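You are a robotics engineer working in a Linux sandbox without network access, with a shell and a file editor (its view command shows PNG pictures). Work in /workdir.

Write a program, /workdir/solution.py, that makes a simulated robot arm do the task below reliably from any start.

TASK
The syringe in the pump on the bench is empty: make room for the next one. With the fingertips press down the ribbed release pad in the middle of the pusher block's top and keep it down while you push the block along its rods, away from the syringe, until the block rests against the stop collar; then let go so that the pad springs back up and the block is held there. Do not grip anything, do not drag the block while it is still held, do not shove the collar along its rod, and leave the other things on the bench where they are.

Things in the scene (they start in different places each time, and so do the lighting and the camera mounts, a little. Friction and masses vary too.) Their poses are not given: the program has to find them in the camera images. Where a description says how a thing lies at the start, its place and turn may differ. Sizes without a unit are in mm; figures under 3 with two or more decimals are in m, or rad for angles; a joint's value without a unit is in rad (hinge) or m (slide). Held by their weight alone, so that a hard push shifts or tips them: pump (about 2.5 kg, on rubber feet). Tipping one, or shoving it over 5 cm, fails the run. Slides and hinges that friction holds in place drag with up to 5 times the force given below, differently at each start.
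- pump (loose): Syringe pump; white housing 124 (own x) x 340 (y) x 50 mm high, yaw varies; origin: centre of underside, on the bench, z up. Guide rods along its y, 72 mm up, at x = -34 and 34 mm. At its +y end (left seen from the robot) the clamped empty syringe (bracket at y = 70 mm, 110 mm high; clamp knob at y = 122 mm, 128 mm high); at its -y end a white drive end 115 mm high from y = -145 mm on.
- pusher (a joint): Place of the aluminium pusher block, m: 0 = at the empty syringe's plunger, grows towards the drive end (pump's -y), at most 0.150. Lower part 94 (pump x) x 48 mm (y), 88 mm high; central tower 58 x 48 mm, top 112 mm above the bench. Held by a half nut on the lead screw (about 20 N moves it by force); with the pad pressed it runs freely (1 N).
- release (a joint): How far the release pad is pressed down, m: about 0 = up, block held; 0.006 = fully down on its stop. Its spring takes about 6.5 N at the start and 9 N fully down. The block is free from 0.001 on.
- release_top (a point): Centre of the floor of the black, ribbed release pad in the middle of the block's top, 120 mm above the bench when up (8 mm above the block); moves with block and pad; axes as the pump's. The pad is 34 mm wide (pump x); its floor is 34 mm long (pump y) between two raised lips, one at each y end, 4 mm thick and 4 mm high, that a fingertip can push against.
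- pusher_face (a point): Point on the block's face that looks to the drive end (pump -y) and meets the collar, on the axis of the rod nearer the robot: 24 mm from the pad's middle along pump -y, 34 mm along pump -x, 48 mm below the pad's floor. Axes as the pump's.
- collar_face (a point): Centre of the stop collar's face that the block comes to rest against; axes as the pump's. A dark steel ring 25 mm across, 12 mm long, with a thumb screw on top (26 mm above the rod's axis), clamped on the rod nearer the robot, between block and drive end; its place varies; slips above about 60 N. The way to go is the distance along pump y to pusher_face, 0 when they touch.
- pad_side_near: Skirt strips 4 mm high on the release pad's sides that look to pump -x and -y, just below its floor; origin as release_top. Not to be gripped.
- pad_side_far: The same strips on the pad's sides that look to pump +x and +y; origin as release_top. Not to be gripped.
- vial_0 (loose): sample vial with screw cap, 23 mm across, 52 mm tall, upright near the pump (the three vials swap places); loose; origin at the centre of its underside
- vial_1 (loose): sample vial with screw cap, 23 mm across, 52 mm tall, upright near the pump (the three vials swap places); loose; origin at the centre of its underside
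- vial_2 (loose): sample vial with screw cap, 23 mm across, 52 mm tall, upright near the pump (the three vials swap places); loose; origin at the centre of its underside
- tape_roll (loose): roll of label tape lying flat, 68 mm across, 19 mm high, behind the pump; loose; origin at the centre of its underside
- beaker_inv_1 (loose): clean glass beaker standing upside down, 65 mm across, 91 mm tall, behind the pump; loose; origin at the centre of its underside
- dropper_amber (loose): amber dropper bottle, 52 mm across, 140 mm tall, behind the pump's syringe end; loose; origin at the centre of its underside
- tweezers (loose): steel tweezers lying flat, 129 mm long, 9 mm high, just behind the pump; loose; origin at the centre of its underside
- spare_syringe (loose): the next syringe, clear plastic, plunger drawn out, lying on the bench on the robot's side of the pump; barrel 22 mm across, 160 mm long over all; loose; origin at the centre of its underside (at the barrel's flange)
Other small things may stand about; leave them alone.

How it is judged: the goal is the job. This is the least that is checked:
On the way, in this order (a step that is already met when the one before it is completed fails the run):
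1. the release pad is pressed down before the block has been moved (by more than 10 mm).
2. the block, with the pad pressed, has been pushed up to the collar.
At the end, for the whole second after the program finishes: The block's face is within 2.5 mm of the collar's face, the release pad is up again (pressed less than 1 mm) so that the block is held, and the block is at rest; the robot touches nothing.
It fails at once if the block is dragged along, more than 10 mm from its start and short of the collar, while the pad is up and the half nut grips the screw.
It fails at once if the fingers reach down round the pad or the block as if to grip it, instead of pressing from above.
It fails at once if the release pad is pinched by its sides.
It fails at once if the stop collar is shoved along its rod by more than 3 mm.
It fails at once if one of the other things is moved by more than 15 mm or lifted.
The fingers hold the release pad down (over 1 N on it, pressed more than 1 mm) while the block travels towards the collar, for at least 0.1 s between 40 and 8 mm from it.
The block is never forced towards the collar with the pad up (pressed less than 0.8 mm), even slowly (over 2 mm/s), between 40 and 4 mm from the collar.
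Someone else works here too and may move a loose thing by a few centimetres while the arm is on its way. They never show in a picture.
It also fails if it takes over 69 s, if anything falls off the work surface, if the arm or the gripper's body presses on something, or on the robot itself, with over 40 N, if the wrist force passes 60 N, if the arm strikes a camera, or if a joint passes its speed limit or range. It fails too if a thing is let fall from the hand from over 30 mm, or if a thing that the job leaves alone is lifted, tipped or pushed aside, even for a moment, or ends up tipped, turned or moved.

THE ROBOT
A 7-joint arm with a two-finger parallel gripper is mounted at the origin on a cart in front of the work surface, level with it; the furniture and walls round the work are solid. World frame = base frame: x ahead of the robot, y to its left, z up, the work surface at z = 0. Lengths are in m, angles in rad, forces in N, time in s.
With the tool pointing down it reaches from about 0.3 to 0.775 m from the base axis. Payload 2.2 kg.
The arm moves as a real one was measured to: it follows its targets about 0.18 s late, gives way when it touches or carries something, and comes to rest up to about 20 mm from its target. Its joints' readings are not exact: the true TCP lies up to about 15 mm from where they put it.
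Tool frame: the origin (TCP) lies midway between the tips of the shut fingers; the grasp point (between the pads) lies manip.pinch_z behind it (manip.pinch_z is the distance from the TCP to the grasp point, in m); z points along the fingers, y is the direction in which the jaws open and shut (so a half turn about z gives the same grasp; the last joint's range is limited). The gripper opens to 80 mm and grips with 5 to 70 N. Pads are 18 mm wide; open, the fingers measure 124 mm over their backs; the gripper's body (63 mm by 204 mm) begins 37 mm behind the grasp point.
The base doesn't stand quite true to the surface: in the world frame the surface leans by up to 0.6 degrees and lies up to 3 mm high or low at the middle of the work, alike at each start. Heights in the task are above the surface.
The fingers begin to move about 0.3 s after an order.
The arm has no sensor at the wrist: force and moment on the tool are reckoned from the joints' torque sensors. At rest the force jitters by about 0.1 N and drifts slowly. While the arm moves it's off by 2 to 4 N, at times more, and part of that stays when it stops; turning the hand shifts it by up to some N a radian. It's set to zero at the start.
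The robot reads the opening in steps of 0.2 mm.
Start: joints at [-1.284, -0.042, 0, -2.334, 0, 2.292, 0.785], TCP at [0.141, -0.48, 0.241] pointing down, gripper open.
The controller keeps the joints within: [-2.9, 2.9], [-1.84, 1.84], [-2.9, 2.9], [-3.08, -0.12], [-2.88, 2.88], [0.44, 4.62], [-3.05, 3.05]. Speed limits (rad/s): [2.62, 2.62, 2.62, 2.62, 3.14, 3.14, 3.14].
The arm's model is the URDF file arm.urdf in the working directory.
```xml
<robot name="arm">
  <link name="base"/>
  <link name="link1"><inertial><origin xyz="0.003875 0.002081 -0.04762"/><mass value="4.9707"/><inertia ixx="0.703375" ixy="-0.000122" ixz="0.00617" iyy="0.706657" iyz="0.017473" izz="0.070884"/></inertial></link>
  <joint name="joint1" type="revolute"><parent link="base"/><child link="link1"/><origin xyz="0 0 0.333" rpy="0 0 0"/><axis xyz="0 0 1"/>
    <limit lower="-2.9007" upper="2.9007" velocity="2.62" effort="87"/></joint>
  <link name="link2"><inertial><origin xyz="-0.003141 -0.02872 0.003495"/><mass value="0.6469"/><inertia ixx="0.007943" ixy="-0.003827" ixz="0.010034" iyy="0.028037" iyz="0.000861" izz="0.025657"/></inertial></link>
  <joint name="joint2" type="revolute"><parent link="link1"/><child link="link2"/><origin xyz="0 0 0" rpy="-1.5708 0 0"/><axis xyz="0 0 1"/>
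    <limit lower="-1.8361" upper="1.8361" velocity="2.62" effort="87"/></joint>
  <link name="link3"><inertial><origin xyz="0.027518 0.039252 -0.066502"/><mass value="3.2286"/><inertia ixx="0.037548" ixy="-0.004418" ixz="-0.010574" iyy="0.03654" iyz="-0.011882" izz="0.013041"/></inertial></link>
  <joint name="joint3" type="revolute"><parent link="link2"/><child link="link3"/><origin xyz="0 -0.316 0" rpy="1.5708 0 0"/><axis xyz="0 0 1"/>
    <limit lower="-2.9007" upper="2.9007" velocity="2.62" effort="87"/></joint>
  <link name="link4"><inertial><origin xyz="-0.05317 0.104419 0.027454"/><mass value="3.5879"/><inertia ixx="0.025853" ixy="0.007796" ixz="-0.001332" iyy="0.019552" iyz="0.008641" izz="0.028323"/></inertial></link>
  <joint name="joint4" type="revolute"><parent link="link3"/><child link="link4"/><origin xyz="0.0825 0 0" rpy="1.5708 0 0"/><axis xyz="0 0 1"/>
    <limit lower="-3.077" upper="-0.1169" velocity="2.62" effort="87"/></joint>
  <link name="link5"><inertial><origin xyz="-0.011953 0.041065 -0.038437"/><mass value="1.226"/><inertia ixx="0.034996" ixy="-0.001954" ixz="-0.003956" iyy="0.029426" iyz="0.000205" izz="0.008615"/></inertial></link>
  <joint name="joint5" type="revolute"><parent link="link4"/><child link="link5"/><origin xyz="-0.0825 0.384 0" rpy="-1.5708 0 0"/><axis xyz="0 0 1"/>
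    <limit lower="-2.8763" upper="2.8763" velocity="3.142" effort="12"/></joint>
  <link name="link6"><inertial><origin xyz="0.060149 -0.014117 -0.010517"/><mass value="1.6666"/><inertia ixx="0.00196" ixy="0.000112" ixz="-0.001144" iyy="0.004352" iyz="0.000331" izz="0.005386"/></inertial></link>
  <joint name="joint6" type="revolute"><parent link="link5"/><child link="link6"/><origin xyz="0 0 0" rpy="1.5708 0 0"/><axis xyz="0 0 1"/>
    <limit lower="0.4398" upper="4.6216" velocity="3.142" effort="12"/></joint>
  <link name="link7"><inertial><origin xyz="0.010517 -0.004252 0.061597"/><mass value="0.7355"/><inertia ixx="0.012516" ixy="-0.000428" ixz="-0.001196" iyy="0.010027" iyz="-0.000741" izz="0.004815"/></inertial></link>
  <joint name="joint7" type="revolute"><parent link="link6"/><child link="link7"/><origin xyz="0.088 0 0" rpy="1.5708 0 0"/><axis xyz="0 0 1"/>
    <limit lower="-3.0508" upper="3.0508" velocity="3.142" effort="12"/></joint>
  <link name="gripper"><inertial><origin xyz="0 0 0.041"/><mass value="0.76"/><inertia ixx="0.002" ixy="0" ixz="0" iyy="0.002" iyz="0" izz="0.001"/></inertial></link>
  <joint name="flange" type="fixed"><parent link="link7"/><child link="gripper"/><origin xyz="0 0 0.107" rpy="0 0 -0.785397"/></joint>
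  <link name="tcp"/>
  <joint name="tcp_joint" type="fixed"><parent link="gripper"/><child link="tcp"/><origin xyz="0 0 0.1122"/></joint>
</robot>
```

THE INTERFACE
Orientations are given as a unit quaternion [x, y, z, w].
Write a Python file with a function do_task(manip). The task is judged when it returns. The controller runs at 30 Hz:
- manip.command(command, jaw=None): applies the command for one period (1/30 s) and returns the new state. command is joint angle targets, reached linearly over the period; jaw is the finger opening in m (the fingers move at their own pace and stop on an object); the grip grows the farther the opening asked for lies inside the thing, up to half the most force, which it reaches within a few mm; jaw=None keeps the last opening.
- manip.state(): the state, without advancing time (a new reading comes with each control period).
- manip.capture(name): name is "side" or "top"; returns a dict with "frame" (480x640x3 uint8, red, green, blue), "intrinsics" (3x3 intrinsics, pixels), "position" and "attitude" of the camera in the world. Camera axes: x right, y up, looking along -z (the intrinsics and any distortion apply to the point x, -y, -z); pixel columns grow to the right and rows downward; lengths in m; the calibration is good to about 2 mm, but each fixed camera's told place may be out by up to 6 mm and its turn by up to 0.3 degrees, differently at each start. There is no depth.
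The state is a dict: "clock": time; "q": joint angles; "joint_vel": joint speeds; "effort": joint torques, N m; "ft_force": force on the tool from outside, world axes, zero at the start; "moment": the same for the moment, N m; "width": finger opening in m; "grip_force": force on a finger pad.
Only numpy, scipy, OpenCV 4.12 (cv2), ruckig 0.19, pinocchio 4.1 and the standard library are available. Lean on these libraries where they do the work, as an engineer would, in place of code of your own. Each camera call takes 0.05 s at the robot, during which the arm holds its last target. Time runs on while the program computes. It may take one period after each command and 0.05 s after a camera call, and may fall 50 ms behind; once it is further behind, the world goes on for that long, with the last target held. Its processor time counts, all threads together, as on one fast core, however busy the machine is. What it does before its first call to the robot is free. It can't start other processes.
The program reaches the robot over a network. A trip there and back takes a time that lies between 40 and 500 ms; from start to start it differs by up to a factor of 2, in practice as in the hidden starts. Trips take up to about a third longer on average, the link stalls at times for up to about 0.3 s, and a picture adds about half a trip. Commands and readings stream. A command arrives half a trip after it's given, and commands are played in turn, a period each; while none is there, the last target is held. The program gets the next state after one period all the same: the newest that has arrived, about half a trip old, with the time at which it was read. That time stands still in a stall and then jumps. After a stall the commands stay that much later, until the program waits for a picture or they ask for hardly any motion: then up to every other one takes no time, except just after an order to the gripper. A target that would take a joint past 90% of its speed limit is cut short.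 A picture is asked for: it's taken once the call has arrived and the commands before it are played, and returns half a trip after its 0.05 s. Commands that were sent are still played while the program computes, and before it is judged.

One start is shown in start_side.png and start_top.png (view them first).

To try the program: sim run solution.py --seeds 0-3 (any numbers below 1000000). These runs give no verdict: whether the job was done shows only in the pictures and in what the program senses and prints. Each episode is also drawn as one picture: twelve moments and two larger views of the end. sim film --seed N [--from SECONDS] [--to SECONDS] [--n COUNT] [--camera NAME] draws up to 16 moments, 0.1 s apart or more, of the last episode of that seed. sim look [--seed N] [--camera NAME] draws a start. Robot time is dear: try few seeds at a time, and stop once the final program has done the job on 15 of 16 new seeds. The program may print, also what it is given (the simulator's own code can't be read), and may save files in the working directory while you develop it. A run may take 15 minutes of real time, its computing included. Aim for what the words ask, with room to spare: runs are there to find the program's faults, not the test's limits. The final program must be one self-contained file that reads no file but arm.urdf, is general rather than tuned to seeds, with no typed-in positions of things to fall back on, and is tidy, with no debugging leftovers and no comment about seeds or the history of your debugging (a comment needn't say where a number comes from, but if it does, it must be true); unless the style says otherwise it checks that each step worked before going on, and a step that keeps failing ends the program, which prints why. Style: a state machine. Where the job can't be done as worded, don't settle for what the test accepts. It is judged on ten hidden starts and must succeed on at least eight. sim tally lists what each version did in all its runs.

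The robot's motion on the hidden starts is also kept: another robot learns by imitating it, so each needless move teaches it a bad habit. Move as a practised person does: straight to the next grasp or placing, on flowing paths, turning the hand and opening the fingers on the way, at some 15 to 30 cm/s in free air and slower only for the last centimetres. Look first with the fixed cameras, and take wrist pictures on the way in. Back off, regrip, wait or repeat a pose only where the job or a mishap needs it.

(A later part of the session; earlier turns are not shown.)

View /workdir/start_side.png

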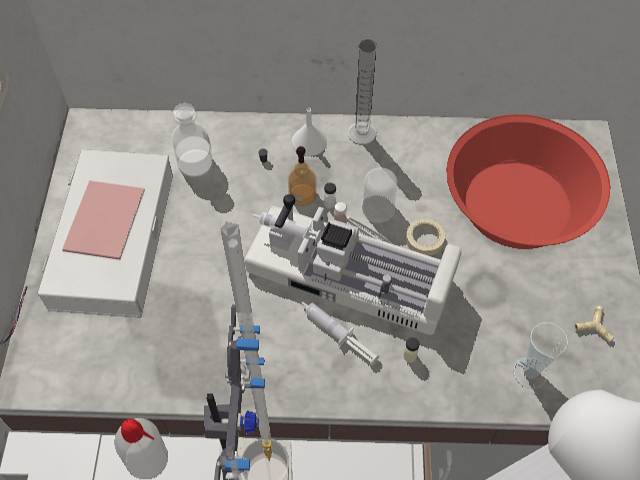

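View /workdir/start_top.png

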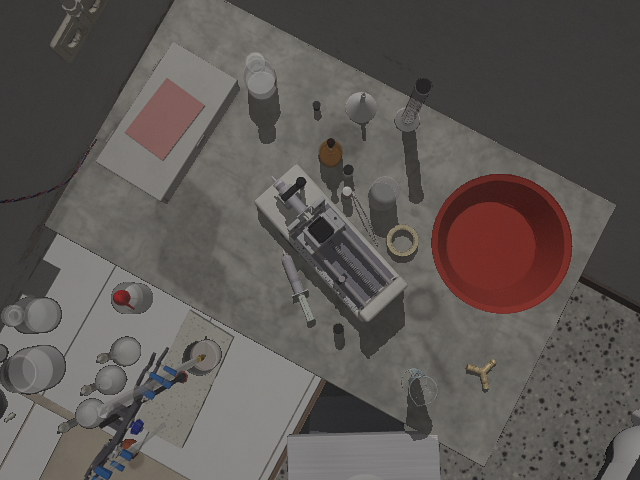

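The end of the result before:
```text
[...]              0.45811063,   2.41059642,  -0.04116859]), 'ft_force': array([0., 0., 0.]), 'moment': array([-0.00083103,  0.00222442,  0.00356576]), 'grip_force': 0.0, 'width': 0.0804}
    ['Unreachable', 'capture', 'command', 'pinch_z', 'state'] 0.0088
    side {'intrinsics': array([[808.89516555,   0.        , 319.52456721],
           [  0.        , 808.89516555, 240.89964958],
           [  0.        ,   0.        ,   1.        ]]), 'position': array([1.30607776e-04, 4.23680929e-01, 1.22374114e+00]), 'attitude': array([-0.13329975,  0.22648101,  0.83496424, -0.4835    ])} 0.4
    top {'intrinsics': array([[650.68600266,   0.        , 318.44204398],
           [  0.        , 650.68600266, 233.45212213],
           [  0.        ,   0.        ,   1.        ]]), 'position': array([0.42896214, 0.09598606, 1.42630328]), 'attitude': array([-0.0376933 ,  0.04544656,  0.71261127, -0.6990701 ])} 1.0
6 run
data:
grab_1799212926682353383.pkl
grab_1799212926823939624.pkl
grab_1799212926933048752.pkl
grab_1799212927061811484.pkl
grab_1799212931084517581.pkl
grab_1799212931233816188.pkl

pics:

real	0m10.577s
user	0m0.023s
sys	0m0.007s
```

```bash
cd /workdir; find . -name '*.png' ; python -c "
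import cv2,pickle,glob,numpy as np
fs=sorted(glob.glob('data/grab*'))
for n in ('side','top'):
    ims=[pickle.load(open(f,'rb'))[n]['frame'][:,:,::-1] for f in fs]
    cv2.imwrite(f'/tmp/{n}_all.png',np.vstack([np.hstack(ims[:3]),np.hstack(ims[3:6])]))
"
```

View /tmp/side_all.png

View /tmp/top_all.png

```text
./start_side.png
./start_top.png
```

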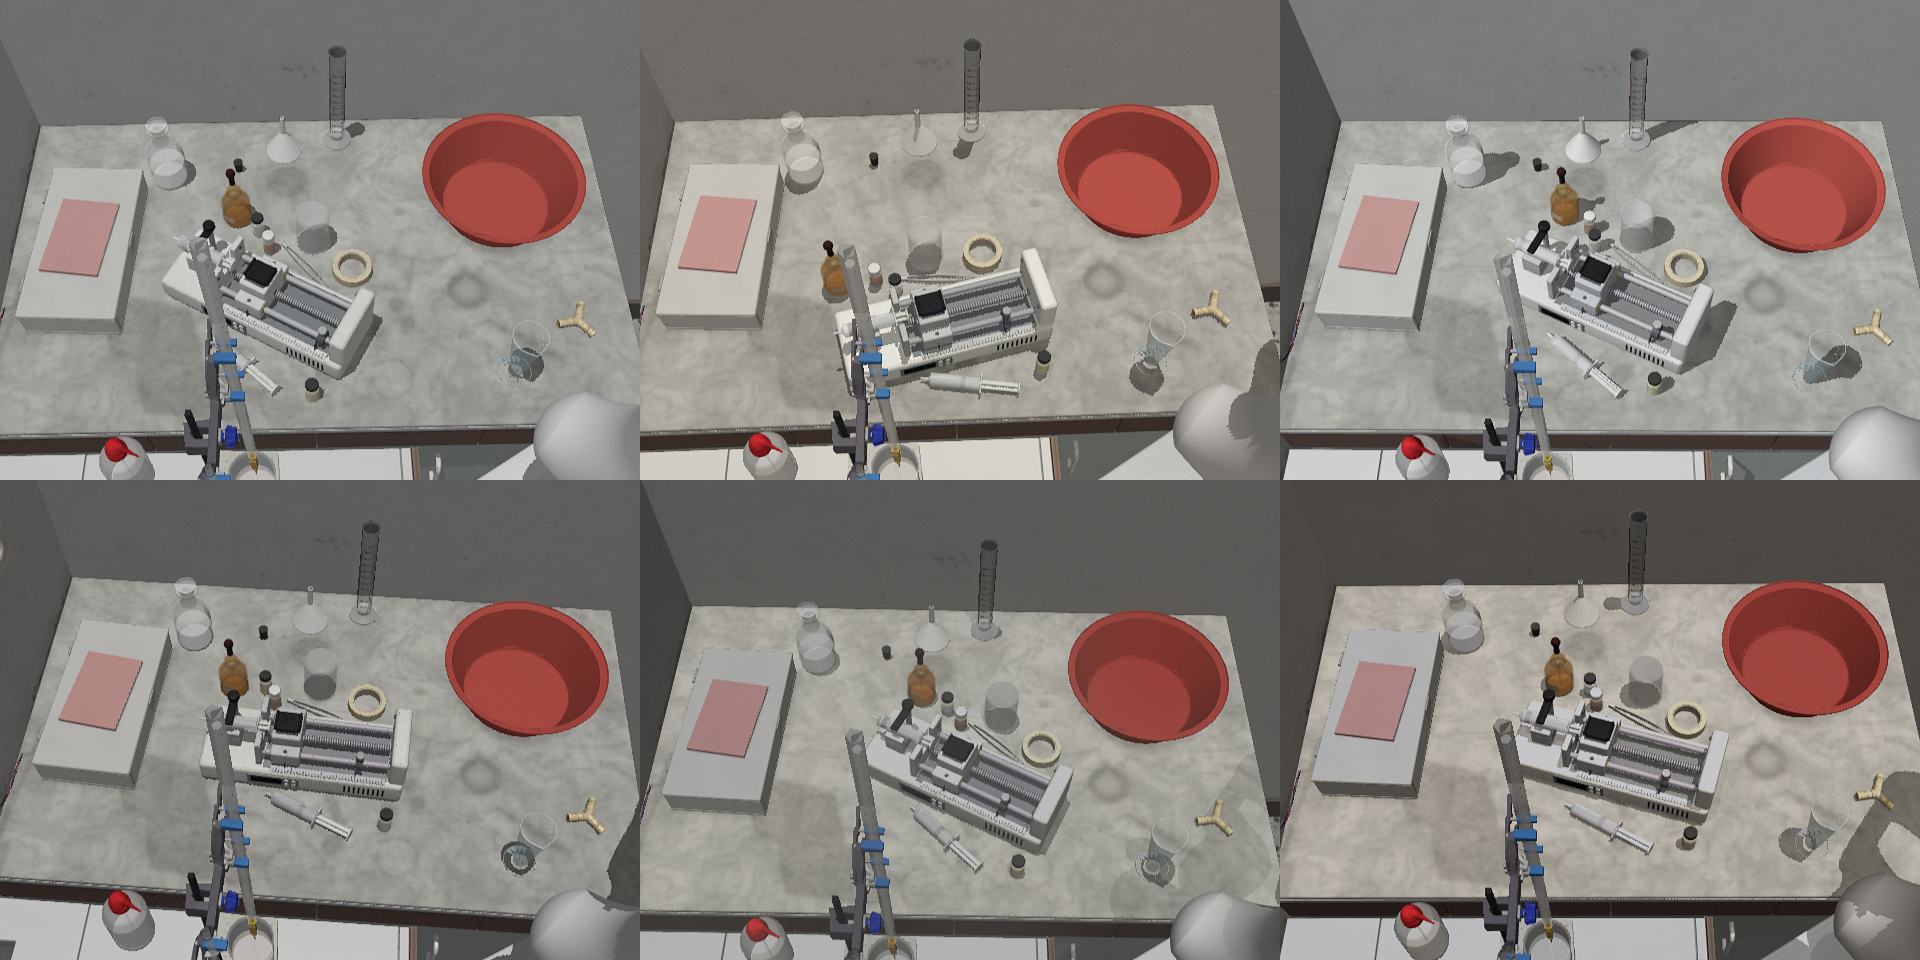

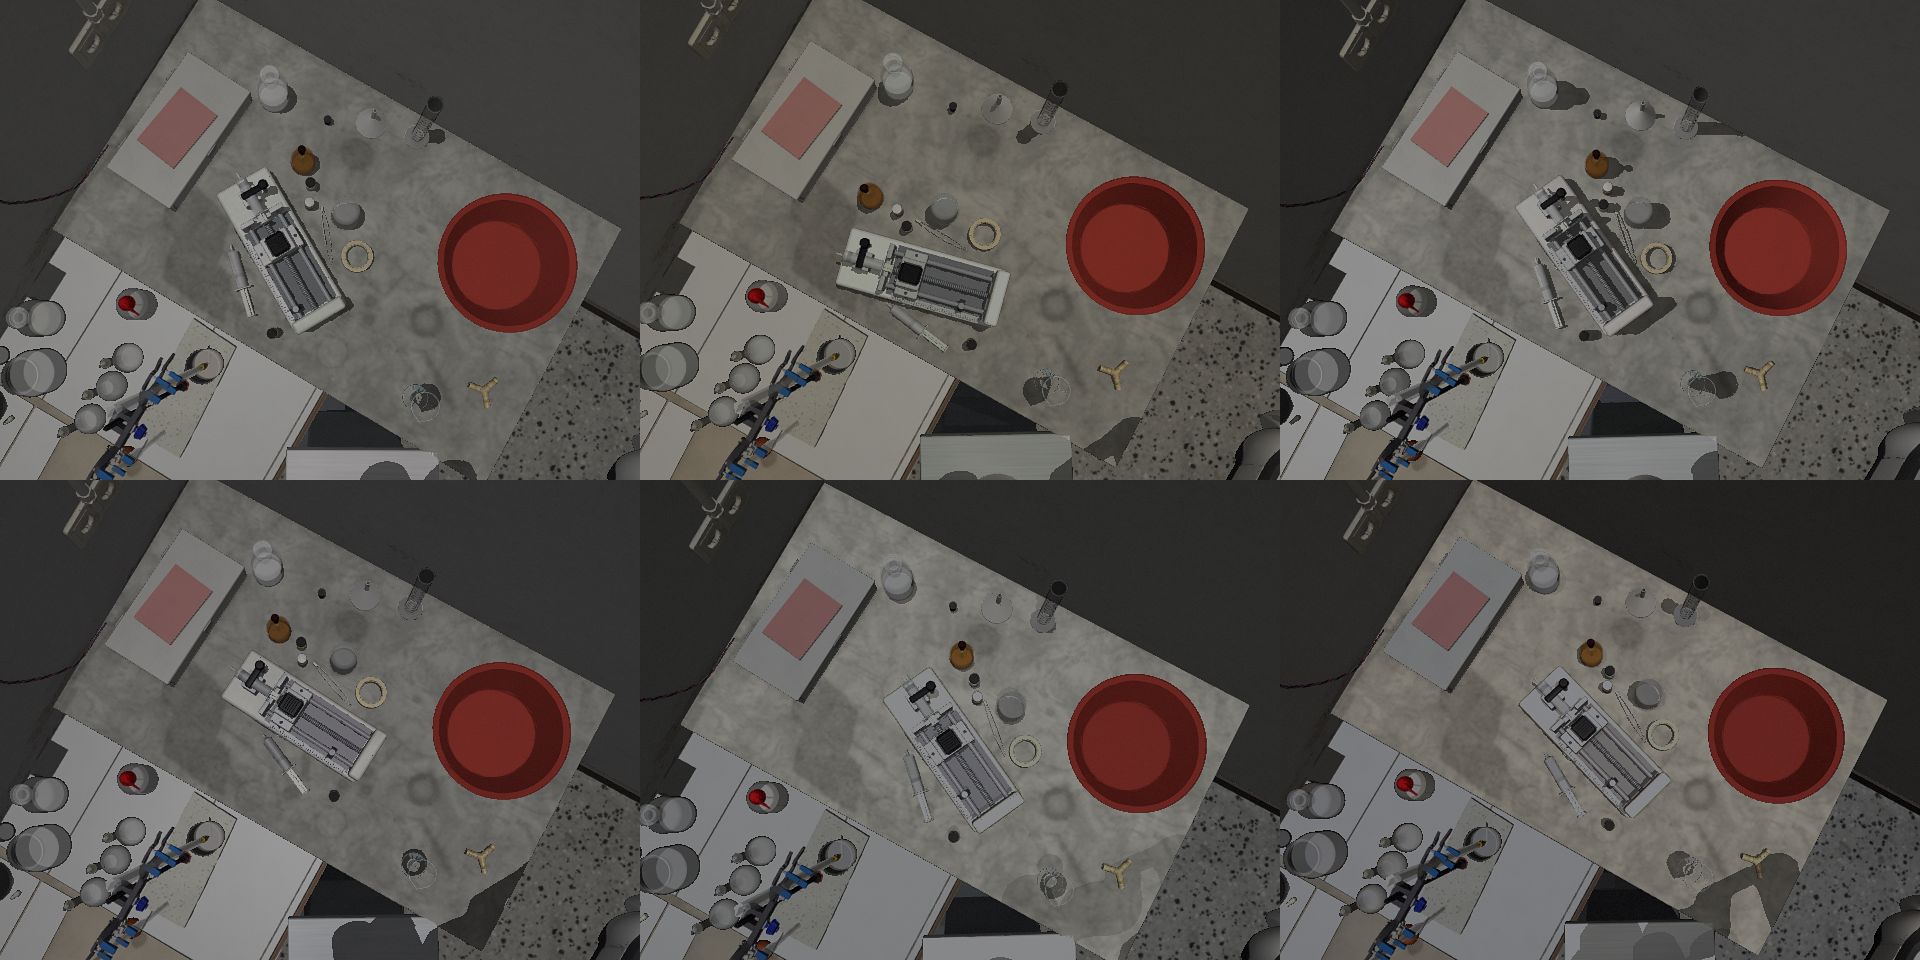

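```bash
cd /workdir; cat > dev/common.py <<'E'
import numpy as np, cv2, pickle, glob
from scipy.spatial.transform import Rotation as Rot
class Cam:
    def __init__(s,c):
        s.im=c['frame']; s.K=c['intrinsics']; s.p=np.array(c['position']); s.R=Rot.from_quat(c['attitude']).as_matrix()@np.diag([1,-1,-1])
    def proj(s,P):
        X=(np.asarray(P,float)-s.p)@s.R; u=X@s.K.T; return u[...,:2]/u[...,2:]
    def ray(s,u):
        d=s.R@np.linalg.solve(s.K,[u[0],u[1],1]); return d/np.linalg.norm(d)
    def hit(s,u,z):
        d=s.ray(u); return s.p+d*(z-s.p[2])/d[2]
def tri(cs,us):
    A=np.zeros((3,3));b=np.zeros(3)
    for c,u in zip(cs,us):
        d=c.ray(u);M=np.eye(3)-np.outer(d,d);A+=M;b+=M@c.p
    return np.linalg.solve(A,b)
E
cat > /tmp/a.py <<'E'
import sys; sys.path.insert(0,'dev')
from common import *
fs=sorted(glob.glob('data/grab*'))
for f in fs:
    d=pickle.load(open(f,'rb')); 
    for n in ('top','side'):
        c=Cam(d[n]); g=c.im.max(2).astype(np.float32)
        loc=cv2.GaussianBlur(g,(0,0),15)
        m=(g<0.42*loc).astype(np.uint8); m=cv2.morphologyEx(m,cv2.MORPH_OPEN,np.ones((5,5)))
        k,l,st,ce=cv2.connectedComponentsWithStats(m)
        print(n,[(st[i,4],c.hit(ce[i],.121)[:2].round(4)) for i in range(1,k) if st[i,4]>150])
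d=pickle.load(open(fs[0],'rb')); t,s=Cam(d['top']),Cam(d['side'])
print('glass rim',tri([t,s],[(424,406),(530,338)]))
print('burette top',tri([t,s],[(110,412),(197,243)]))
print('cyl',tri([t,s],[(435,104),(337,51)]))
print('basin',tri([t,s],[(508,263),(504,178)]))
E
python /tmp/a.py
```

```text
top [(np.int32(194), array([0.6833, 0.2215])), (np.int32(382), array([0.5739, 0.1767]))]
side [(np.int32(539), array([0.5604, 0.1844])), (np.int32(180), array([0.3914, 0.3837]))]
top [(np.int32(221), array([0.5283, 0.2684])), (np.int32(396), array([0.4845, 0.1761])), (np.int32(258), array([ 0.1898, -0.0418])), (np.int32(227), array([0.1881, 0.1138]))]
side [(np.int32(563), array([0.4851, 0.1672])), (np.int32(200), array([0.3905, 0.3734]))]
top [(np.int32(190), array([0.6534, 0.1719])), (np.int32(309), array([0.2566, 0.7096])), (np.int32(506), array([ 0.1925, -0.0335])), (np.int32(207), array([0.1674, 0.5005]))]
side [(np.int32(276), array([0.6511, 0.1801])), (np.int32(525), array([0.5518, 0.1318])), (np.int32(205), array([0.3943, 0.3873])), (np.int32(218), array([0.4052, 0.4375]))]
top [(np.int32(260), array([0.2511, 0.7031])), (np.int32(263), array([0.2577, 0.0604])), (np.int32(225), array([0.1929, 0.101 ]))]
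side [(np.int32(217), array([0.6512, 0.2176])), (np.int32(396), array([0.5963, 0.1425])), (np.int32(172), array([0.5132, 0.2171])), (np.int32(218), array([0.4   , 0.3797])), (np.int32(226), array([0.4456, 0.5069])), (np.int32(235), array([0.49  , 0.5925])), (np.int32(155), array([0.2979, 0.2587])), (np.int32(196), array([0.2748, 0.2172]))]
top [(np.int32(205), array([0.644 , 0.1423])), (np.int32(373), array([0.5432, 0.0958])), (np.int32(543), array([ 0.1863, -0.0272])), (np.int32(199), array([0.1861, 0.0977]))]
side []
top [(np.int32(172), array([0.6349, 0.1619])), (np.int32(729), array([ 0.2019, -0.0201])), (np.int32(372), array([0.2033, 0.0971]))]
side [(np.int32(315), array([0.6331, 0.1659])), (np.int32(538), array([0.553 , 0.1138])), (np.int32(196), array([0.4921, 0.1974])), (np.int32(272), array([0.3832, 0.379 ])), (np.int32(1635), array([0.4806, 0.5658])), (np.int32(662), array([0.4002, 0.4252])), (np.int32(2342), array([0.278 , 0.2122])), (np.int32(350), array([ 0.1512, -0.0121])), (np.int32(154), array([0.3491, 0.3916]))]
glass rim [ 0.25773825 -0.11092212  0.10988878]
burette top [0.33035979 0.33463059 0.64616992]
cyl [ 0.83242853 -0.12352612  0.20650996]
basin [ 0.54168527 -0.29875268  0.05367484]
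```

```bash
cd /workdir; cat > dev/probe1.py <<'E'
import numpy as np, pickle, time, pinocchio as pin
M=pin.buildModelFromUrdf('arm.urdf'); D=M.createData(); F=M.getFrameId('tcp')
def fk(q):
    pin.framesForwardKinematics(M,D,q); return D.oMf[F].translation.copy(), D.oMf[F].rotation.copy()
def ik(p,R,q):
    q=q.copy()
    for _ in range(6):
        p0,R0=fk(q); e=np.r_[p-p0,pin.log3(R@R0.T)]
        J=pin.computeFrameJacobian(M,D,q,F,pin.LOCAL_WORLD_ALIGNED)
        idx=[0,1,3,4,5,6]
        q[idx]+=np.linalg.solve(J[:,idx],e)
    return q
def Rd(yaw,tilt=0):
    return pin.exp3(np.array([0,0,yaw]))@pin.exp3(np.array([0,tilt,0]))@np.diag([1.,-1,-1])
def do_task(manip):
    log=[];pics=[]
    s=manip.state(); q=s['q'].copy()
    def snap():
        pics.append({n:manip.capture(n) for n in ('side','top')}); pics[-1]['state']=manip.state()
    p,R=fk(q); cur=np.r_[p,np.arctan2(R[1,0],R[0,0]),0]
    def go(t,T,wait=20):
        nonlocal cur,q
        t=np.array(t,float); n=int(T*30)
        for i in range(1,n+wait+1):
            u=min(i/n,1); x=cur+(t-cur)*u**3*(10-15*u+6*u*u)
            q=ik(x[:3],Rd(x[3],x[4]),q); s=manip.command(q,0.0); log.append((q.copy(),s))
        cur=t; print(t, (fk(s['q'])[0]-t[:3]).round(4), s['ft_force'].round(2), (s['q']-q).round(4), s['width'])
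    P=[0.567,0.180]; y=np.radians(-68)
    go(P+[0.22,y,0],3.5); snap()
    go(P+[0.165,y,0],1); snap()
    go(P+[0.165,-0.45,0],1); snap()
    go(P+[0.165,y,0.25],1.2); snap()
    go(P+[0.165,y,-0.25],1.2); snap()
    pickle.dump((log,pics),open('data/probe1.pkl','wb'))
E
sim run dev/probe1.py --seeds 0; ls pics
```

```text
seed 0: ran (16.18 s)
  peaks (forces smoothed over 0.04 s; joint_speed as a share of its limit): {'wrist_N': 0.63, 'joint_speed': 0.42}
  printed:
    [ 0.567       0.18        0.22       -1.18682389  0.        ] [-0.0054 -0.0034 -0.0055] [-2.    0.4  -0.79] [-0.0055 -0.012   0.0027 -0.035   0.      0.0297 -0.0241] 0.00048
    [ 0.567       0.18        0.165      -1.18682389  0.        ] [-0.0033 -0.0027 -0.0048] [-1.02  0.64 -1.06] [-0.0055  0.0056  0.0027 -0.0012  0.0001 -0.0111 -0.0239] 0.00048
    [ 0.567  0.18   0.165 -0.45   0.   ] [-0.0034 -0.0011 -0.0046] [-6.64 -1.08 -0.41] [-0.0028  0.0056  0.0027 -0.0012  0.0001 -0.0094  0.0191] 0.00048
    [ 0.567       0.18        0.165      -1.18682389  0.25      ] [-0.0044 -0.002  -0.004 ] [-2.32  0.1   0.23] [ 0.0052 -0.0047 -0.0026 -0.018  -0.015   0.0129 -0.0164] 0.00048
    [ 0.567       0.18        0.165      -1.18682389 -0.25      ] [ 0.0001  0.0014 -0.0051] [-1.05  0.31 -2.23] [ 0.0005  0.011  -0.0023  0.0033  0.0214  0.0074 -0.0317] 0.00048
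seed 0 drawn, picture: /workdir/pics/film_7_0.png
1 run
film_7_0.png
```

```bash
cd /workdir; cat > /tmp/a.py <<'E'
import sys; sys.path.insert(0,'dev')
from common import *
from probe1 import fk
log,pics=pickle.load(open('data/probe1.pkl','rb'))
rows=[]
for n in ('side','top'):
    r=[]
    for p in pics:
        c=Cam(p[n]); t=fk(p['state']['q'])[0]; u=c.proj([.567,.18,.2]).astype(int)
        x0,y0=u[0]-95,u[1]-95
        z=cv2.resize(c.im[y0:y0+190,x0:x0+190,::-1],None,fx=3,fy=3,interpolation=cv2.INTER_CUBIC)
        if n=='top': z=cv2.convertScaleAbs(z,alpha=1.5)
        v=((c.proj(t)-[x0,y0]+.5)*3).astype(int); cv2.circle(z,tuple(map(int,v)),3,(0,0,255),-1); r.append(z)
    rows+=r+[r[0]*0]
cv2.imwrite('/tmp/a.png',np.vstack([np.hstack(rows[i:i+3]) for i in (0,3)]))
cv2.imwrite('/tmp/b.png',np.vstack([np.hstack(rows[i:i+3]) for i in (6,9)]))
E
python /tmp/a.py
```

View /workdir/pics/film_7_0.png

View /tmp/a.png

View /tmp/b.png

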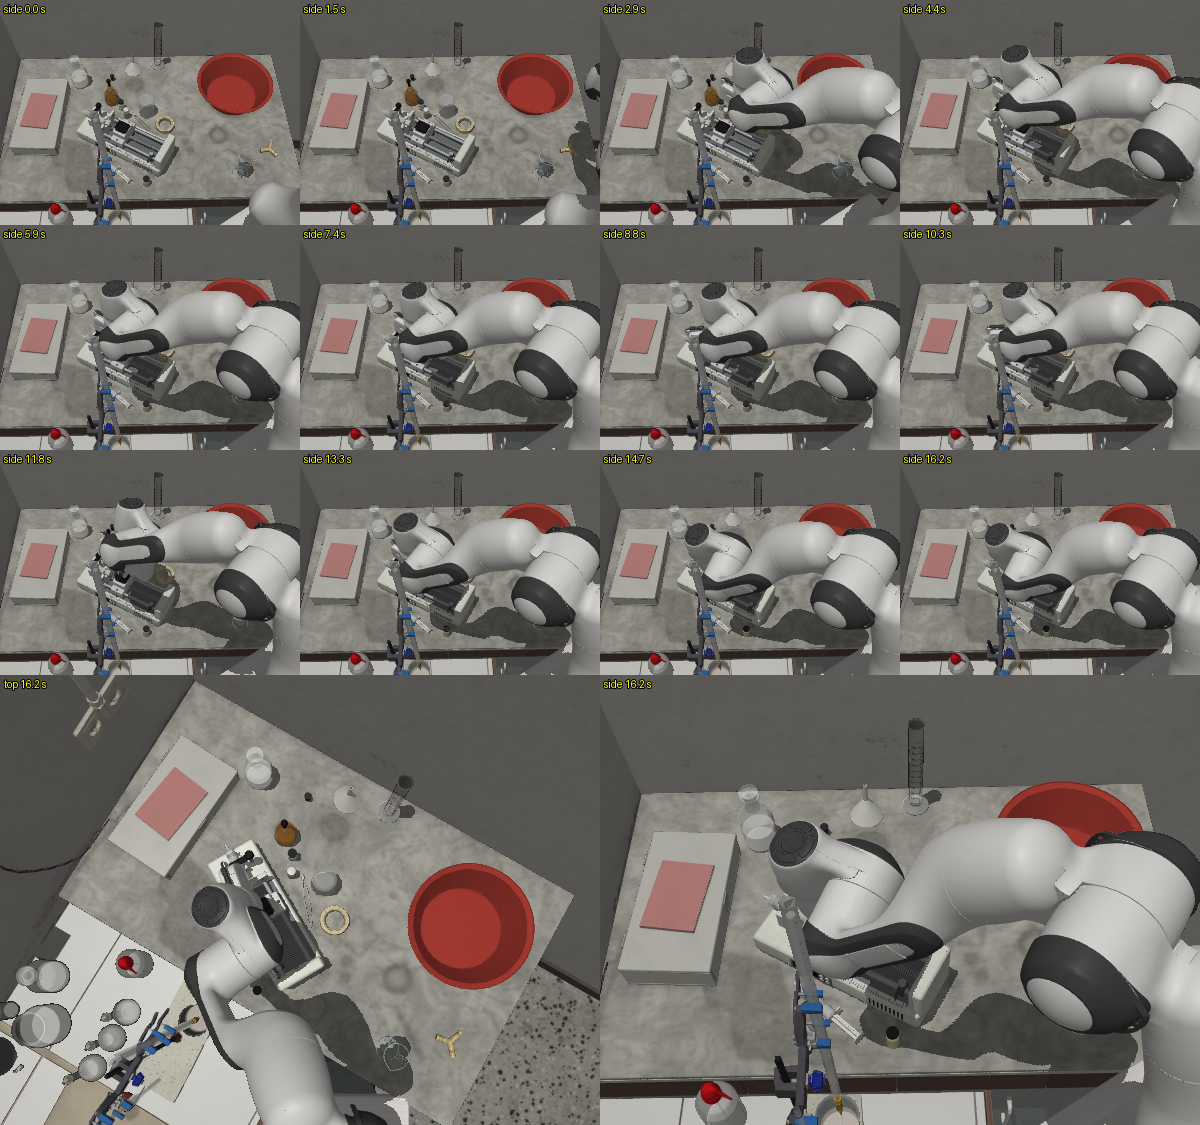

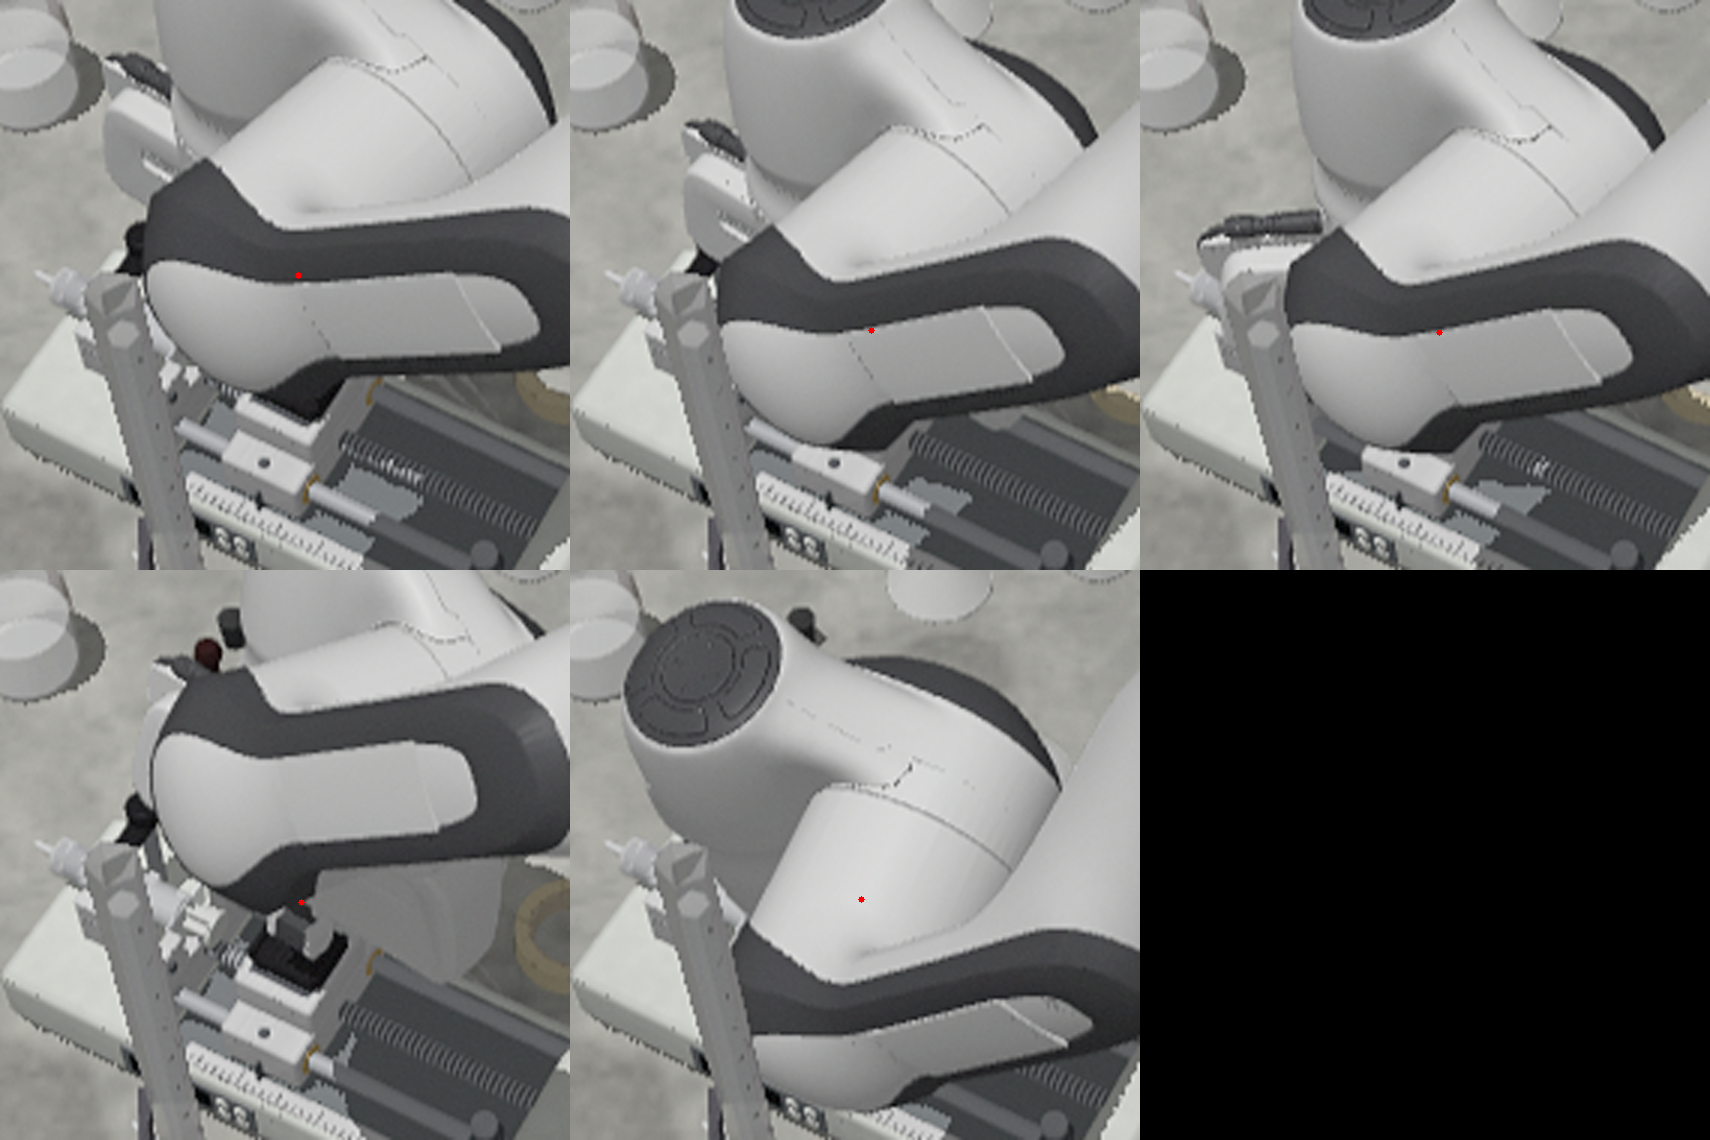

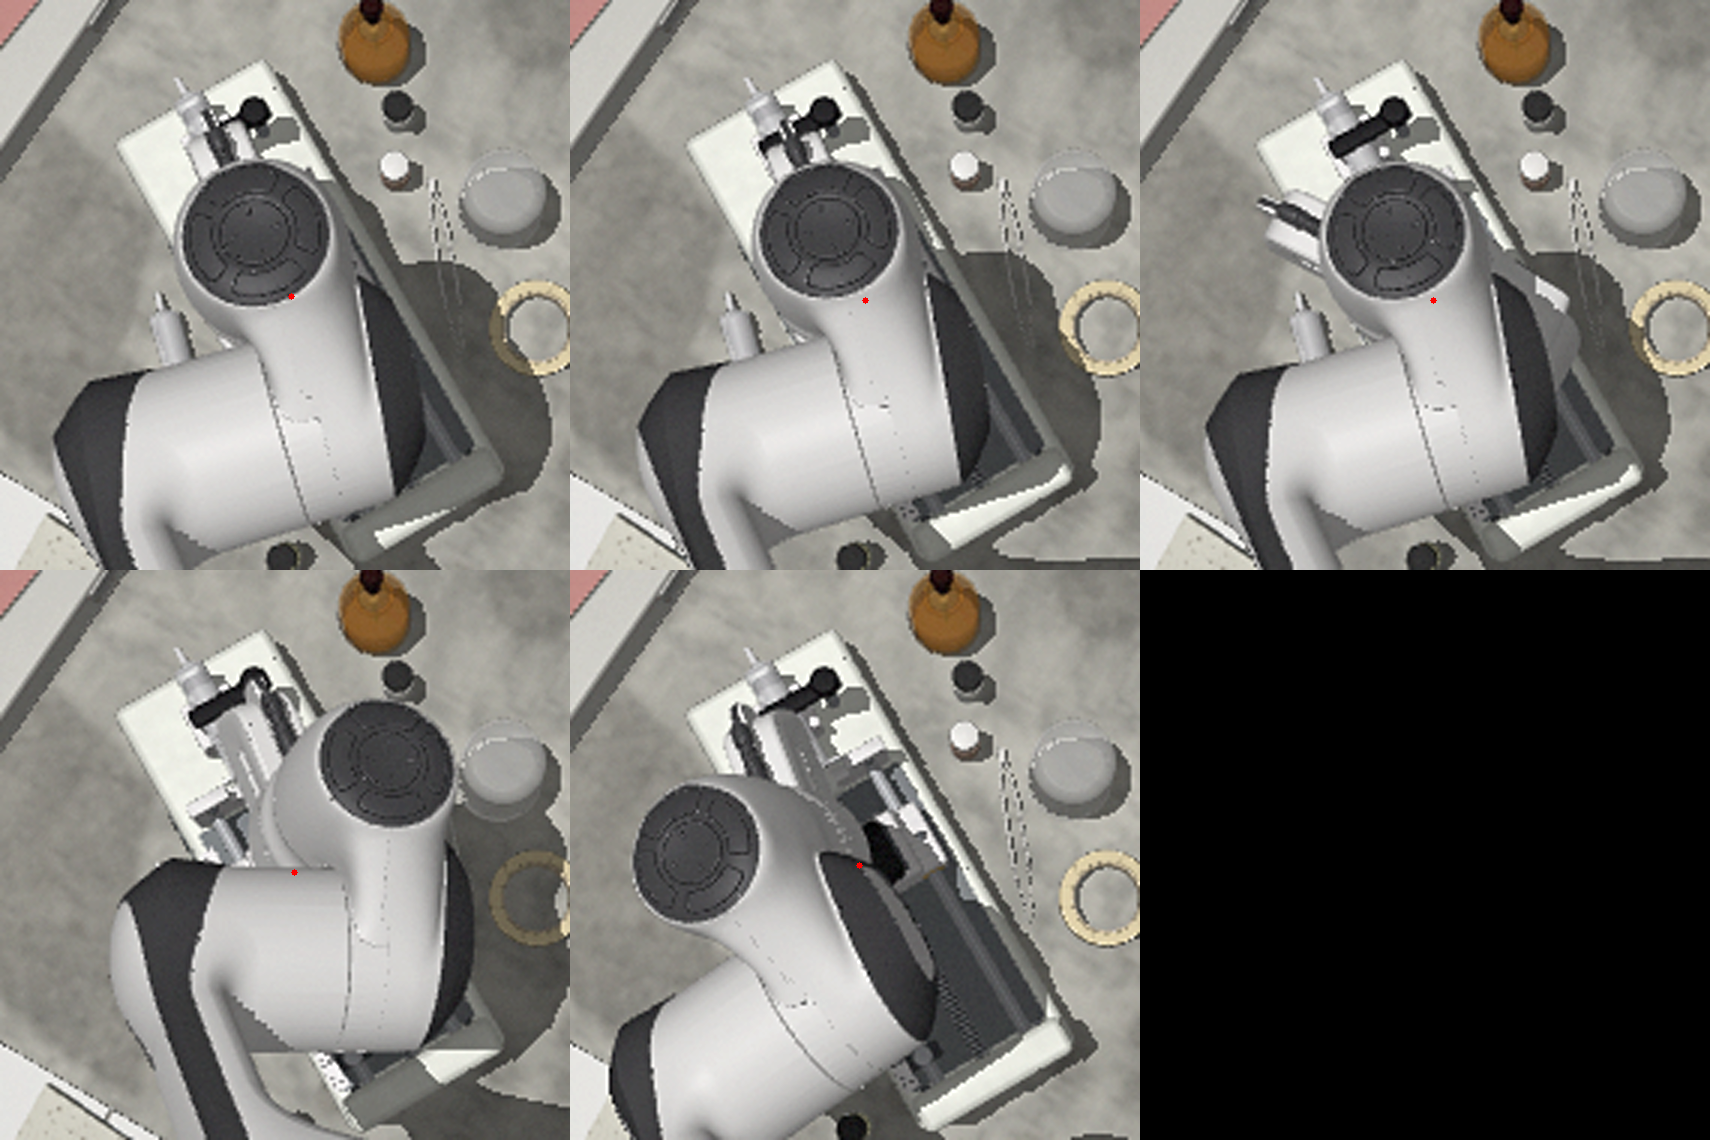

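```bash
cd /workdir; cat > /tmp/a.py <<'E'
import sys; sys.path.insert(0,'dev')
from common import *
from probe1 import *
cam=np.array([-0.015,0.43,1.23])
def clear(q,P):
    pin.forwardKinematics(M,D,q); o=D.oMi[5]
    pts=[(o.act(np.array([0,y,0.])),.056) for y in np.linspace(0,.08,5)]+[(o.act(np.array([0,.09,z])),.035) for z in np.linspace(-.15,0,5)]+[(o.act(np.array([0,0,z])),.06) for z in np.linspace(-.38,-.22,5)]
    d=(cam-P)/np.linalg.norm(cam-P)
    return min(np.linalg.norm(np.cross(p-P,d))-r for p,r in pts)
for P in ([.567,.18],[.485,.17],[.6,.14],[.5,.08],[.55,.25]):
  for tilt in (0,.1,.2,.25):
    out=[]
    q=np.array([.3,.3,0,-2.1,0,2.4,2.2])
    for q3 in (0,.4,.8,1.2):
        for q3_ in np.linspace(q[2],q3,5):
            q[2]=q3_; q=ik(np.array(P+[.18]),Rd(np.radians(-65),tilt),q)
        out.append((round(clear(q,np.array(P+[.18]))*1e3),round(clear(q,np.array(P+[.12]))*1e3)))
        if q3==.8: qq=q.copy()
    print(P,tilt,out,qq.round(2))
log,pics=pickle.load(open('data/probe1.pkl','rb'))
np.set_printoptions(suppress=True,linewidth=200)
for i in range(0,200,4):
    qc,s=log[i]; print(i,round(s['clock'],2),(fk(qc)[0]*1e3).round(1),(fk(s['q'])[0]*1e3).round(1),s['ft_force'].round(1),s['moment'].round(2))
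E
python /tmp/a.py
```

```text
[0.567, 0.18] 0 [(-44, -21), (-40, -19), (-23, -8), (5, 17)] [-0.45  0.43  0.8  -2.02 -0.41  2.29  2.5 ]
[0.567, 0.18] 0.1 [(-25, -1), (-24, -1), (-12, 7), (16, 30)] [-0.47  0.44  0.8  -2.02 -0.29  2.3   2.4 ]
[0.567, 0.18] 0.2 [(-4, 20), (-5, 18), (2, 23), (28, 44)] [-0.49  0.46  0.8  -2.01 -0.17  2.29  2.29]
[0.567, 0.18] 0.25 [(7, 31), (6, 29), (11, 32), (35, 51)] [-0.5   0.46  0.8  -2.   -0.11  2.28  2.24]
[0.485, 0.17] 0 [(-47, -33), (-41, -30), (-33, -24), (-13, -6)] [-0.46  0.15  0.8  -2.33 -0.16  2.43  2.37]
[0.485, 0.17] 0.1 [(-36, -15), (-34, -14), (-28, -11), (-9, 4)] [-0.49  0.16  0.8  -2.33 -0.02  2.42  2.24]
[0.485, 0.17] 0.2 [(-15, 6), (-15, 6), (-13, 7), (1, 17)] [-0.51  0.17  0.8  -2.31  0.11  2.4   2.12]
[0.485, 0.17] 0.25 [(-4, 18), (-4, 17), (-3, 17), (8, 25)] [-0.52  0.18  0.8  -2.3   0.17  2.38  2.06]
[0.6, 0.14] 0 [(-35, -11), (-35, -11), (-21, -2), (4, 20)] [-0.51  0.51  0.8  -1.93 -0.46  2.25  2.45]
[0.6, 0.14] 0.1 [(-15, 10), (-17, 8), (-7, 14), (17, 35)] [-0.53  0.52  0.8  -1.92 -0.34  2.24  2.35]
[0.6, 0.14] 0.2 [(6, 31), (4, 28), (9, 32), (31, 50)] [-0.55  0.54  0.8  -1.9  -0.23  2.23  2.26]
[0.6, 0.14] 0.25 [(17, 42), (14, 39), (18, 41), (38, 57)] [-0.55  0.55  0.8  -1.89 -0.18  2.22  2.21]
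[0.5, 0.08] 0 [(-46, -23), (-44, -22), (-39, -20), (-23, -9)] [-0.64  0.12  0.8  -2.36 -0.14  2.44  2.18]
[0.5, 0.08] 0.1 [(-24, -1), (-25, -1), (-23, -1), (-13, 6)] [-0.67  0.14  0.8  -2.34 -0.01  2.4   2.06]
[0.5, 0.08] 0.2 [(-1, 23), (-2, 21), (-2, 21), (4, 25)] [-0.69  0.16  0.8  -2.31  0.1   2.36  1.95]
[0.5, 0.08] 0.25 [(11, 35), (10, 33), (9, 32), (14, 35)] [-0.7   0.18  0.8  -2.3   0.15  2.33  1.91]
[0.55, 0.25] 0 [(-52, -29), (-41, -25), (-22, -11), (6, 15)] [-0.32  0.47  0.8  -1.98 -0.44  2.27  2.63]
[0.55, 0.25] 0.1 [(-34, -11), (-29, -9), (-13, 2), (17, 28)] [-0.35  0.47  0.8  -1.99 -0.31  2.3   2.53]
[0.55, 0.25] 0.2 [(-14, 8), (-13, 8), (-1, 16), (29, 41)] [-0.37  0.47  0.8  -1.99 -0.18  2.31  2.42]
[0.55, 0.25] 0.25 [(-4, 18), (-3, 18), (6, 23), (35, 48)] [-0.38  0.48  0.8  -1.99 -0.12  2.31  2.36]
0 0.0 [ 140.9 -477.7  239.5] [ 140.9 -477.8  239.5] [0. 0. 0.] [-0. -0. -0.]
4 0.07 [ 141.3 -477.1  239.5] [ 140.9 -477.8  239.6] [ 0.1  0.  -0. ] [-0.   -0.01 -0.  ]
8 0.19 [ 143.3 -474.1  239.4] [ 140.9 -477.7  239.5] [ 0.1 -0.2  0.1] [-0.03 -0.   -0.01]
12 0.33 [ 147.6 -467.5  239.2] [ 140.6 -476.7  238.4] [-0.9 -1.5 -0.2] [-0.27  0.17 -0.08]
16 0.47 [ 154.9 -456.2  238.9] [ 140.3 -475.7  237.3] [-1.2 -0.5 -1.1] [-0.1   0.25 -0.01]
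20 0.6 [ 165.6 -439.7  238.4] [ 141.1 -473.8  235.8] [-0.4 -0.4 -0.7] [-0.08  0.08 -0.01]
24 0.73 [ 179.8 -417.7  237.8] [ 145.4 -469.1  233.1] [ 0.2  0.4 -1. ] [ 0.06 -0.03  0.04]
28 0.87 [ 197.6 -390.2  236.9] [ 153.8 -459.5  230.9] [-1.2 -0.8 -0.3] [-0.12  0.16 -0.  ]
32 1.0 [ 218.7 -357.7  236. ] [ 166.2 -443.7  230. ] [-1.5 -0.3 -0.6] [-0.06  0.26  0.02]
36 1.13 [ 242.7 -320.6  234.9] [ 182.4 -421.7  229.7] [-1.1  0.2 -1. ] [0.01 0.19 0.04]
40 1.26 [ 269.2 -279.7  233.7] [ 200.8 -395.6  229.5] [-0.5 -0.2  0.4] [-0.02  0.01  0.02]
44 1.39 [ 297.7 -235.8  232.4] [ 223.3 -362.4  229.1] [-1.   0.3 -1.1] [0.02 0.16 0.04]
48 1.53 [ 327.4 -189.9  231. ] [ 250.1 -321.5  228.5] [-2.3 -0.1 -0.6] [-0.04  0.37  0.03]
52 1.67 [ 357.8 -143.   229.6] [ 277.3 -278.6  227.9] [-1.6  0.9 -0.4] [0.15 0.26 0.07]
56 1.8 [388.  -96.3 228.2] [ 305.4 -232.6  227.3] [-0.8 -0.8 -0.5] [-0.16  0.1  -0.03]
60 1.93 [417.5 -50.8 226.9] [ 333.7 -184.9  226.8] [-0.5  0.3 -0.3] [0.06 0.1  0.04]
64 2.07 [445.5  -7.5 225.6] [ 359.1 -135.9  227.3] [-1.4  0.1 -1.4] [0.   0.27 0.02]
68 2.2 [471.5  32.5 224.4] [381.7 -87.7 227.9] [-2.5  1.9 -1.1] [0.32 0.4  0.07]
72 2.33 [494.8  68.6 223.3] [406.2 -43.5 228.8] [-1.2  0.8 -1.3] [0.1  0.22 0.02]
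76 2.47 [515.1  99.8 222.4] [432.1  -2.7 228.6] [-1.1  0.5 -0.4] [0.09 0.21 0.02]
80 2.6 [532.  125.9 221.6] [458.1  35.2 226.9] [-1.2  0.1 -1.1] [0.03 0.24 0.01]
84 2.73 [545.3 146.5 221. ] [481.2  67.7 224.2] [-1.2 -0.1 -0.6] [-0.03  0.24 -0.01]
88 2.87 [555.2 161.7 220.5] [504.4 100.3 220.8] [-1.1 -0.  -0.6] [-0.01  0.2  -0.02]
92 3.0 [561.7 171.8 220.2] [521.9 125.6 218.2] [-0.7  0.3 -1.1] [0.07 0.16 0.02]
96 3.13 [565.3 177.4 220.1] [535.9 145.4 216.7] [-1.1 -0.4 -0.5] [-0.09  0.2  -0.03]
100 3.27 [566.8 179.7 220. ] [546.4 159.9 215.7] [-1.6  0.7  0. ] [0.09 0.26 0.02]
104 3.39 [567. 180. 220.] [553.5 168.9 215. ] [-1.9  0.7 -0.5] [0.13 0.33 0.03]
108 3.53 [567. 180. 220.] [558.4 174.4 214.4] [-1.7  1.5 -1. ] [0.25 0.32 0.06]
112 3.67 [567. 180. 220.] [560.7 176.3 214.2] [-1.5  0.2 -1. ] [0.06 0.29 0.01]
116 3.8 [567. 180. 220.] [561.5 176.5 214.3] [-1.6  0.  -1.2] [0.03 0.3  0.03]
120 3.93 [567. 180. 220.] [561.6 176.6 214.5] [-1.9  0.2 -1. ] [0.06 0.33 0.02]
124 4.07 [567. 180. 220.] [561.6 176.6 214.5] [-2.   0.4 -0.8] [0.1  0.34 0.03]
128 4.93 [567.  180.  218.9] [561.6 176.6 214.5] [-1.8  0.4 -1.2] [0.1  0.32 0.04]
132 5.06 [567.  180.  213.3] [561.6 176.6 214.5] [-1.8  0.4 -1.2] [0.08 0.33 0.04]
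136 5.2 [567.  180.  202.5] [561.6 176.6 214.5] [-1.9  0.3 -1.2] [0.08 0.33 0.03]
140 5.33 [567.  180.  189.1] [561.4 176.5 213.8] [-1.6  0.8 -1.8] [0.16 0.34 0.04]
144 5.47 [567.  180.  176.5] [560.6 176.3 209.4] [-1.7  1.   0.3] [0.21 0.26 0.06]
148 5.6 [567.  180.  168.2] [560.1 176.1 200.4] [-2.   1.3  0.3] [0.29 0.28 0.07]
152 5.72 [567.  180.  165.1] [561.5 176.6 188.4] [-0.3  0.2  0.7] [ 0.08 -0.03  0.01]
156 5.87 [567. 180. 165.] [562.9 177.  173.9] [-0.7  0.5 -0.2] [0.12 0.06 0.03]
160 6.0 [567. 180. 165.] [563.5 177.2 164. ] [-1.   1.4 -1.7] [0.27 0.17 0.07]
164 6.13 [567. 180. 165.] [563.6 177.2 160.3] [-1.6  0.5 -1.9] [0.13 0.25 0.03]
168 6.27 [567. 180. 165.] [563.7 177.3 160.2] [-1.   0.3 -1.3] [0.09 0.17 0.02]
172 6.4 [567. 180. 165.] [563.7 177.3 160.2] [-0.8  0.5 -1.2] [0.14 0.11 0.03]
176 7.26 [567. 180. 165.] [563.7 177.3 160.2] [-1.2  0.9 -1.2] [0.18 0.19 0.04]
180 7.39 [567. 180. 165.] [563.7 177.3 160.2] [-1.2  0.8 -1.2] [0.17 0.17 0.03]
184 7.53 [567. 180. 165.] [563.7 177.3 160.2] [-1.   0.8 -1.2] [0.18 0.15 0.04]
188 7.66 [567. 180. 165.] [563.7 177.4 160.2] [-0.8  0.8 -1.2] [0.18 0.12 0.04]
192 7.79 [567. 180. 165.] [563.4 178.2 160.2] [-1.5  0.9 -0.7] [0.2  0.22 0.01]
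196 7.92 [567. 180. 165.] [563.3 178.8 160.2] [-2.5 -0.5 -1.9] [-0.08  0.43 -0.01]
```

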